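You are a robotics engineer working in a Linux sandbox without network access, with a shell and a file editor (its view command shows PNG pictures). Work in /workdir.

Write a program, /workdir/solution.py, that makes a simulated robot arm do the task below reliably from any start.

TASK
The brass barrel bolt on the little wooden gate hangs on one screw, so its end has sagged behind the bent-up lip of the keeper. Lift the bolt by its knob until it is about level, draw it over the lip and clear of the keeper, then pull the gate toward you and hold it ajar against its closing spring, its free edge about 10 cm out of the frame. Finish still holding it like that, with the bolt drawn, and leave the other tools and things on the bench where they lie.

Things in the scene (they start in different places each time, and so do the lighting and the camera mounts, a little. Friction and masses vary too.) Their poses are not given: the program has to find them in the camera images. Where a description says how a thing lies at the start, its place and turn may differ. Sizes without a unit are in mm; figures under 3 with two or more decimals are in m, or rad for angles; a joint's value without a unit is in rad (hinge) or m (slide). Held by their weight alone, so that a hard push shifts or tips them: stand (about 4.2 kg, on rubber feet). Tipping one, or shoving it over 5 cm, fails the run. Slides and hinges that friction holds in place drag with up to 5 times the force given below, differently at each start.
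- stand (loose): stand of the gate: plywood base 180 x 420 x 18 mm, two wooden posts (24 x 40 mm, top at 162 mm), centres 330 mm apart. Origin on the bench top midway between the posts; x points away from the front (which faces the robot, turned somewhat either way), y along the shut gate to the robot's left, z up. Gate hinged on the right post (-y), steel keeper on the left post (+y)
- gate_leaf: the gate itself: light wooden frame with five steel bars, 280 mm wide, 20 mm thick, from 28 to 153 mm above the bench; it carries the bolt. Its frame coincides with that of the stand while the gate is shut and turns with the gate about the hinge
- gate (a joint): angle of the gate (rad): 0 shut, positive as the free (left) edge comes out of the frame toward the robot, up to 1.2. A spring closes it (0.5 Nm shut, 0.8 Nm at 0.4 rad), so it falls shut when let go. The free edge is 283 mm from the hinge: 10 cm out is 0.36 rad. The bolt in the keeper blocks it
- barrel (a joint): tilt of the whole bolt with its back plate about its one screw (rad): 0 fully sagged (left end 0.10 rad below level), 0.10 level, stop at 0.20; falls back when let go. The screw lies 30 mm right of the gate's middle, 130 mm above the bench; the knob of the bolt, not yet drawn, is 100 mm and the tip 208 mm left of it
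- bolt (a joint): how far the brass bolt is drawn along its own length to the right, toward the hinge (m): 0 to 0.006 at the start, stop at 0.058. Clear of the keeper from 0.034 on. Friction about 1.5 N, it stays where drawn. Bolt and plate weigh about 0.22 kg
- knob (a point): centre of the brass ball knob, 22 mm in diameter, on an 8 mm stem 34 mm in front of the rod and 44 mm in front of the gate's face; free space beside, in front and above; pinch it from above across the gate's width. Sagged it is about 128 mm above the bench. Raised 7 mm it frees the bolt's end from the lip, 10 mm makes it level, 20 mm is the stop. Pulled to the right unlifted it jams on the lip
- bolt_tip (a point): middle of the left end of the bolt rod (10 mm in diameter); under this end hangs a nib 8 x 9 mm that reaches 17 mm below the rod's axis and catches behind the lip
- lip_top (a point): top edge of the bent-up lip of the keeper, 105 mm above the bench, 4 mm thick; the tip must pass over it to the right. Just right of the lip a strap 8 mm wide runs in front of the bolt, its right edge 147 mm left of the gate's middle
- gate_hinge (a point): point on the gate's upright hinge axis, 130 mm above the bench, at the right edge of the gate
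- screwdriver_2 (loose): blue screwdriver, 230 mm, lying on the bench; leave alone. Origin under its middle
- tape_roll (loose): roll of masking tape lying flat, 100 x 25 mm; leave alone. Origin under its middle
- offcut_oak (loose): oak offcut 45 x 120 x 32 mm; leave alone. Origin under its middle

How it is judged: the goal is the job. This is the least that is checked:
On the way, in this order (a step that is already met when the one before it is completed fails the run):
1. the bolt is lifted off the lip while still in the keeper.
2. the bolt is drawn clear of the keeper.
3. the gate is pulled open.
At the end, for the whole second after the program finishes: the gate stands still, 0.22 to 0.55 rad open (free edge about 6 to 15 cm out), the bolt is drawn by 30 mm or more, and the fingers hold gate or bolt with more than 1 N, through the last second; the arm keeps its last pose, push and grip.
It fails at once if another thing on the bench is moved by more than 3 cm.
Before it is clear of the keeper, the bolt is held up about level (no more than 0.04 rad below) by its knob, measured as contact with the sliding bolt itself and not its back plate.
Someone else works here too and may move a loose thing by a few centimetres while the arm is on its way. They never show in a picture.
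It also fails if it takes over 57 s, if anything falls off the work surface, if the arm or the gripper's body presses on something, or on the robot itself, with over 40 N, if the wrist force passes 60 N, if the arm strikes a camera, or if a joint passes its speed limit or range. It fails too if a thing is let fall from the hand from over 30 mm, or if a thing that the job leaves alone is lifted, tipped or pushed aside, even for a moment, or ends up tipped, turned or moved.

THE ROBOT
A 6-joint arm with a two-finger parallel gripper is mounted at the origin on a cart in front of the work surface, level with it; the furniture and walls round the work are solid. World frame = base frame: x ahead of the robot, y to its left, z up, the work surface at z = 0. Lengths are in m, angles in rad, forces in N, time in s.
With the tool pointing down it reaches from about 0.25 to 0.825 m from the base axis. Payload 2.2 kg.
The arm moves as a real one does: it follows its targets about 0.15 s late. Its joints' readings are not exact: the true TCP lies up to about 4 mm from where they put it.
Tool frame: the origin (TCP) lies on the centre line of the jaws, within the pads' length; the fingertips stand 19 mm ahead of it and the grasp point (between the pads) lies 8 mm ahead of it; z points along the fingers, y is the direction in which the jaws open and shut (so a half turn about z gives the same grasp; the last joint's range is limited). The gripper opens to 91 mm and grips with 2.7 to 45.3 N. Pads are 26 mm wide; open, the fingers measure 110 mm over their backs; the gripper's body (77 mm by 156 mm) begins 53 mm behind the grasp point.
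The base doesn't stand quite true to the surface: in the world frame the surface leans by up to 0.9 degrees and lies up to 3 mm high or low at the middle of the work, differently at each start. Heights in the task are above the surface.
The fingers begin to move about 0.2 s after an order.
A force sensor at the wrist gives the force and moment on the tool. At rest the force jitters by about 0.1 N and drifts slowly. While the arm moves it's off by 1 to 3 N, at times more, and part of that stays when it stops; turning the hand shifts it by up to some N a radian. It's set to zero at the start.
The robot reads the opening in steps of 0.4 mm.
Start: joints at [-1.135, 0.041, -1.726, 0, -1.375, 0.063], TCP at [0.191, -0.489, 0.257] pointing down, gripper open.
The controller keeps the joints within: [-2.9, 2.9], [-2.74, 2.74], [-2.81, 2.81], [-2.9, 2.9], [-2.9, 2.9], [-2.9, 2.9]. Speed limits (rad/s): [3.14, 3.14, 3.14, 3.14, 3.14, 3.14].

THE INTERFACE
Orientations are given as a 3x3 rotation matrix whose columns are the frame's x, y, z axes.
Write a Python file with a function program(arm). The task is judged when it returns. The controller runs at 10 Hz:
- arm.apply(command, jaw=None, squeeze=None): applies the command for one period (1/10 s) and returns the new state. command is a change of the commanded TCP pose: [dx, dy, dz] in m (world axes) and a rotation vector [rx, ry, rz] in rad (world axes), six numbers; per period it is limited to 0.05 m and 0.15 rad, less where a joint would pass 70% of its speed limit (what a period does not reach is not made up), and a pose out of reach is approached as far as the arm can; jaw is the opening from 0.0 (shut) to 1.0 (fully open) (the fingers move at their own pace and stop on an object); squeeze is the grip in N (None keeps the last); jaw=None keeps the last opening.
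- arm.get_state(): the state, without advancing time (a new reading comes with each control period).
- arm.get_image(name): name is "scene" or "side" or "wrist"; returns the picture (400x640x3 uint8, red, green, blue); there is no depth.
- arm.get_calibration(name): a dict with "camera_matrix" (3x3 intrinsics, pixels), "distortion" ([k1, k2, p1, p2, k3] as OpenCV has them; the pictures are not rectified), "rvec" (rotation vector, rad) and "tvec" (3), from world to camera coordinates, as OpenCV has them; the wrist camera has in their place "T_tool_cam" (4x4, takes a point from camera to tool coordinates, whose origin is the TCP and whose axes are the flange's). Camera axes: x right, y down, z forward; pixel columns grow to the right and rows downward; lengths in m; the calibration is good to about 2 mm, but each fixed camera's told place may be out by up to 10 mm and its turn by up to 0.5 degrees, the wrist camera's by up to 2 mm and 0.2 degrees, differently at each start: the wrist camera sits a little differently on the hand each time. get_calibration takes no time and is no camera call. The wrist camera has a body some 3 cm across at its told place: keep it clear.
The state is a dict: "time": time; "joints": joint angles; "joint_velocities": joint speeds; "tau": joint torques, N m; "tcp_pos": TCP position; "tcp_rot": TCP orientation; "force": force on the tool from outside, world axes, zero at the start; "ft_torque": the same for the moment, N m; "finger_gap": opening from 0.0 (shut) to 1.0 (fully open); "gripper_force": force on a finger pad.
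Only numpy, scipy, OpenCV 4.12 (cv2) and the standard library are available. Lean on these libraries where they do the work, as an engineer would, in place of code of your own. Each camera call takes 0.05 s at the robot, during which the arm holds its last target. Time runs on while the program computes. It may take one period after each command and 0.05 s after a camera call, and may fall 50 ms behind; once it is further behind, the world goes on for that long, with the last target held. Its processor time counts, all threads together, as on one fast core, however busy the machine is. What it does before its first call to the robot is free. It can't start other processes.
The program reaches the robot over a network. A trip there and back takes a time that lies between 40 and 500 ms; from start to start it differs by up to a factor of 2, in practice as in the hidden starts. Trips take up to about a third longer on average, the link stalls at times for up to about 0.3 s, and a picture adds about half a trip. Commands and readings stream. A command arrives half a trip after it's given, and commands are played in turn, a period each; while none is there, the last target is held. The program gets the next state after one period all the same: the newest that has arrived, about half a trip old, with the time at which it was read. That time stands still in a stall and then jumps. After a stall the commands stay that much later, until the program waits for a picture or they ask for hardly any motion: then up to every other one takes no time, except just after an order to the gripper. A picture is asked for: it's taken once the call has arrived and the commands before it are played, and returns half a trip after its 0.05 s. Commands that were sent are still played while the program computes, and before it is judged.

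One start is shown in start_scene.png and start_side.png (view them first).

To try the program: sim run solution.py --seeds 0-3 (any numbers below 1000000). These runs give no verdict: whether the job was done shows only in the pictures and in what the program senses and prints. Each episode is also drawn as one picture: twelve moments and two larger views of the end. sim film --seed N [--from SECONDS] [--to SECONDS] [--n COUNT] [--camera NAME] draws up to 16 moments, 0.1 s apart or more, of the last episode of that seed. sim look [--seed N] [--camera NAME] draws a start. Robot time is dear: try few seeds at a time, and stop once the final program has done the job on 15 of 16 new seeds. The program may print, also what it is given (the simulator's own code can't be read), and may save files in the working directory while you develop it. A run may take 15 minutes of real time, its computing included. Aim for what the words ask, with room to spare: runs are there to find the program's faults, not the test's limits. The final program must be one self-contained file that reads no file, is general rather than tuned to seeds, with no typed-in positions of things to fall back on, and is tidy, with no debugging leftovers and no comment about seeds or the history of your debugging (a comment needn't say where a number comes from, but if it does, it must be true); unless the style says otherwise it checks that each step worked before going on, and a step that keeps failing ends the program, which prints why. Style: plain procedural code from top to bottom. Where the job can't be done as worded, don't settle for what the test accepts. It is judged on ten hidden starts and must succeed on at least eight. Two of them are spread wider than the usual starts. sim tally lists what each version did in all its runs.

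View /workdir/start_scene.png

View /workdir/start_side.png

```bash
cd /workdir; ls -la; sim --help; sim run --help; sim look --help; sim film --help; nproc; python3 -V
```

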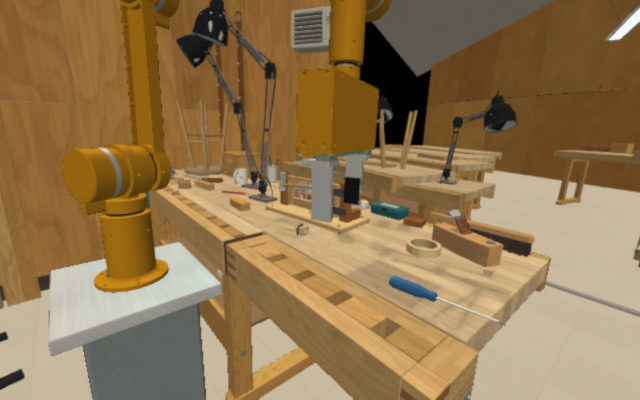

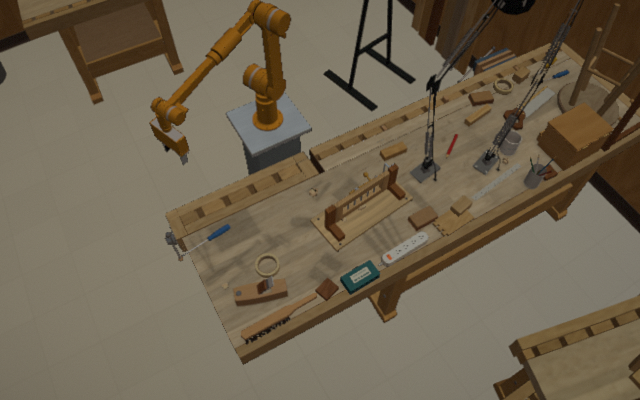

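```text
total 700
drwxr-xr-x  3 agent agent   4096 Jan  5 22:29 .
drwxr-xr-x 23 root  root    4096 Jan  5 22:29 ..
drwxr-xr-x  2 agent agent   4096 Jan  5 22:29 pics
-rw-r--r--  1 agent agent 345518 Jan  1  1970 start_scene.png
-rw-r--r--  1 agent agent 356275 Jan  1  1970 start_side.png
usage: sim [-h] {run,look,film,tally} ...

positional arguments:
  {run,look,film,tally}

options:
  -h, --help            show this help message and exit
usage: sim run [-h] [--seeds SEEDS] [--film] program

positional arguments:
  program

options:
  -h, --help     show this help message and exit
  --seeds SEEDS
  --film
usage: sim look [-h] [--seed SEED] [--camera CAMERA]

options:
  -h, --help       show this help message and exit
  --seed SEED
  --camera CAMERA
usage: sim film [-h] [--seed SEED] [--from START] [--to STOP] [--n N]
                [--camera CAMERA]

options:
  -h, --help       show this help message and exit
  --seed SEED
  --from START
  --to STOP
  --n N
  --camera CAMERA
4
Python 3.13.15
```

```bash
cd /workdir; for s in 1 2 3 4 5 6; do sim look --seed $s --camera side; done; sim look --seed 1 --camera wrist; sim look --seed 1; ls pics
```

```text
picture: /workdir/pics/look_1.png
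picture: /workdir/pics/look_2.png
picture: /workdir/pics/look_3.png
picture: /workdir/pics/look_4.png
picture: /workdir/pics/look_5.png
picture: /workdir/pics/look_6.png
picture: /workdir/pics/look_7.png
picture: /workdir/pics/look_8.png
look_1.png
look_2.png
look_3.png
look_4.png
look_5.png
look_6.png
look_7.png
look_8.png
```

```bash
cd /workdir; python3 -c "
import cv2,numpy as np
I=[cv2.imread(f'pics/look_{i}.png') for i in range(1,9)]
print([i.shape for i in I])
I=[cv2.resize(i,(640,400)) for i in I]
cv2.imwrite('m.png',np.vstack([np.hstack(I[i:i+2]) for i in range(0,8,2)]))"
```

View /workdir/m.png

```text
[(400, 640, 3), (400, 640, 3), (400, 640, 3), (400, 640, 3), (400, 640, 3), (400, 640, 3), (400, 640, 3), (400, 640, 3)]
```

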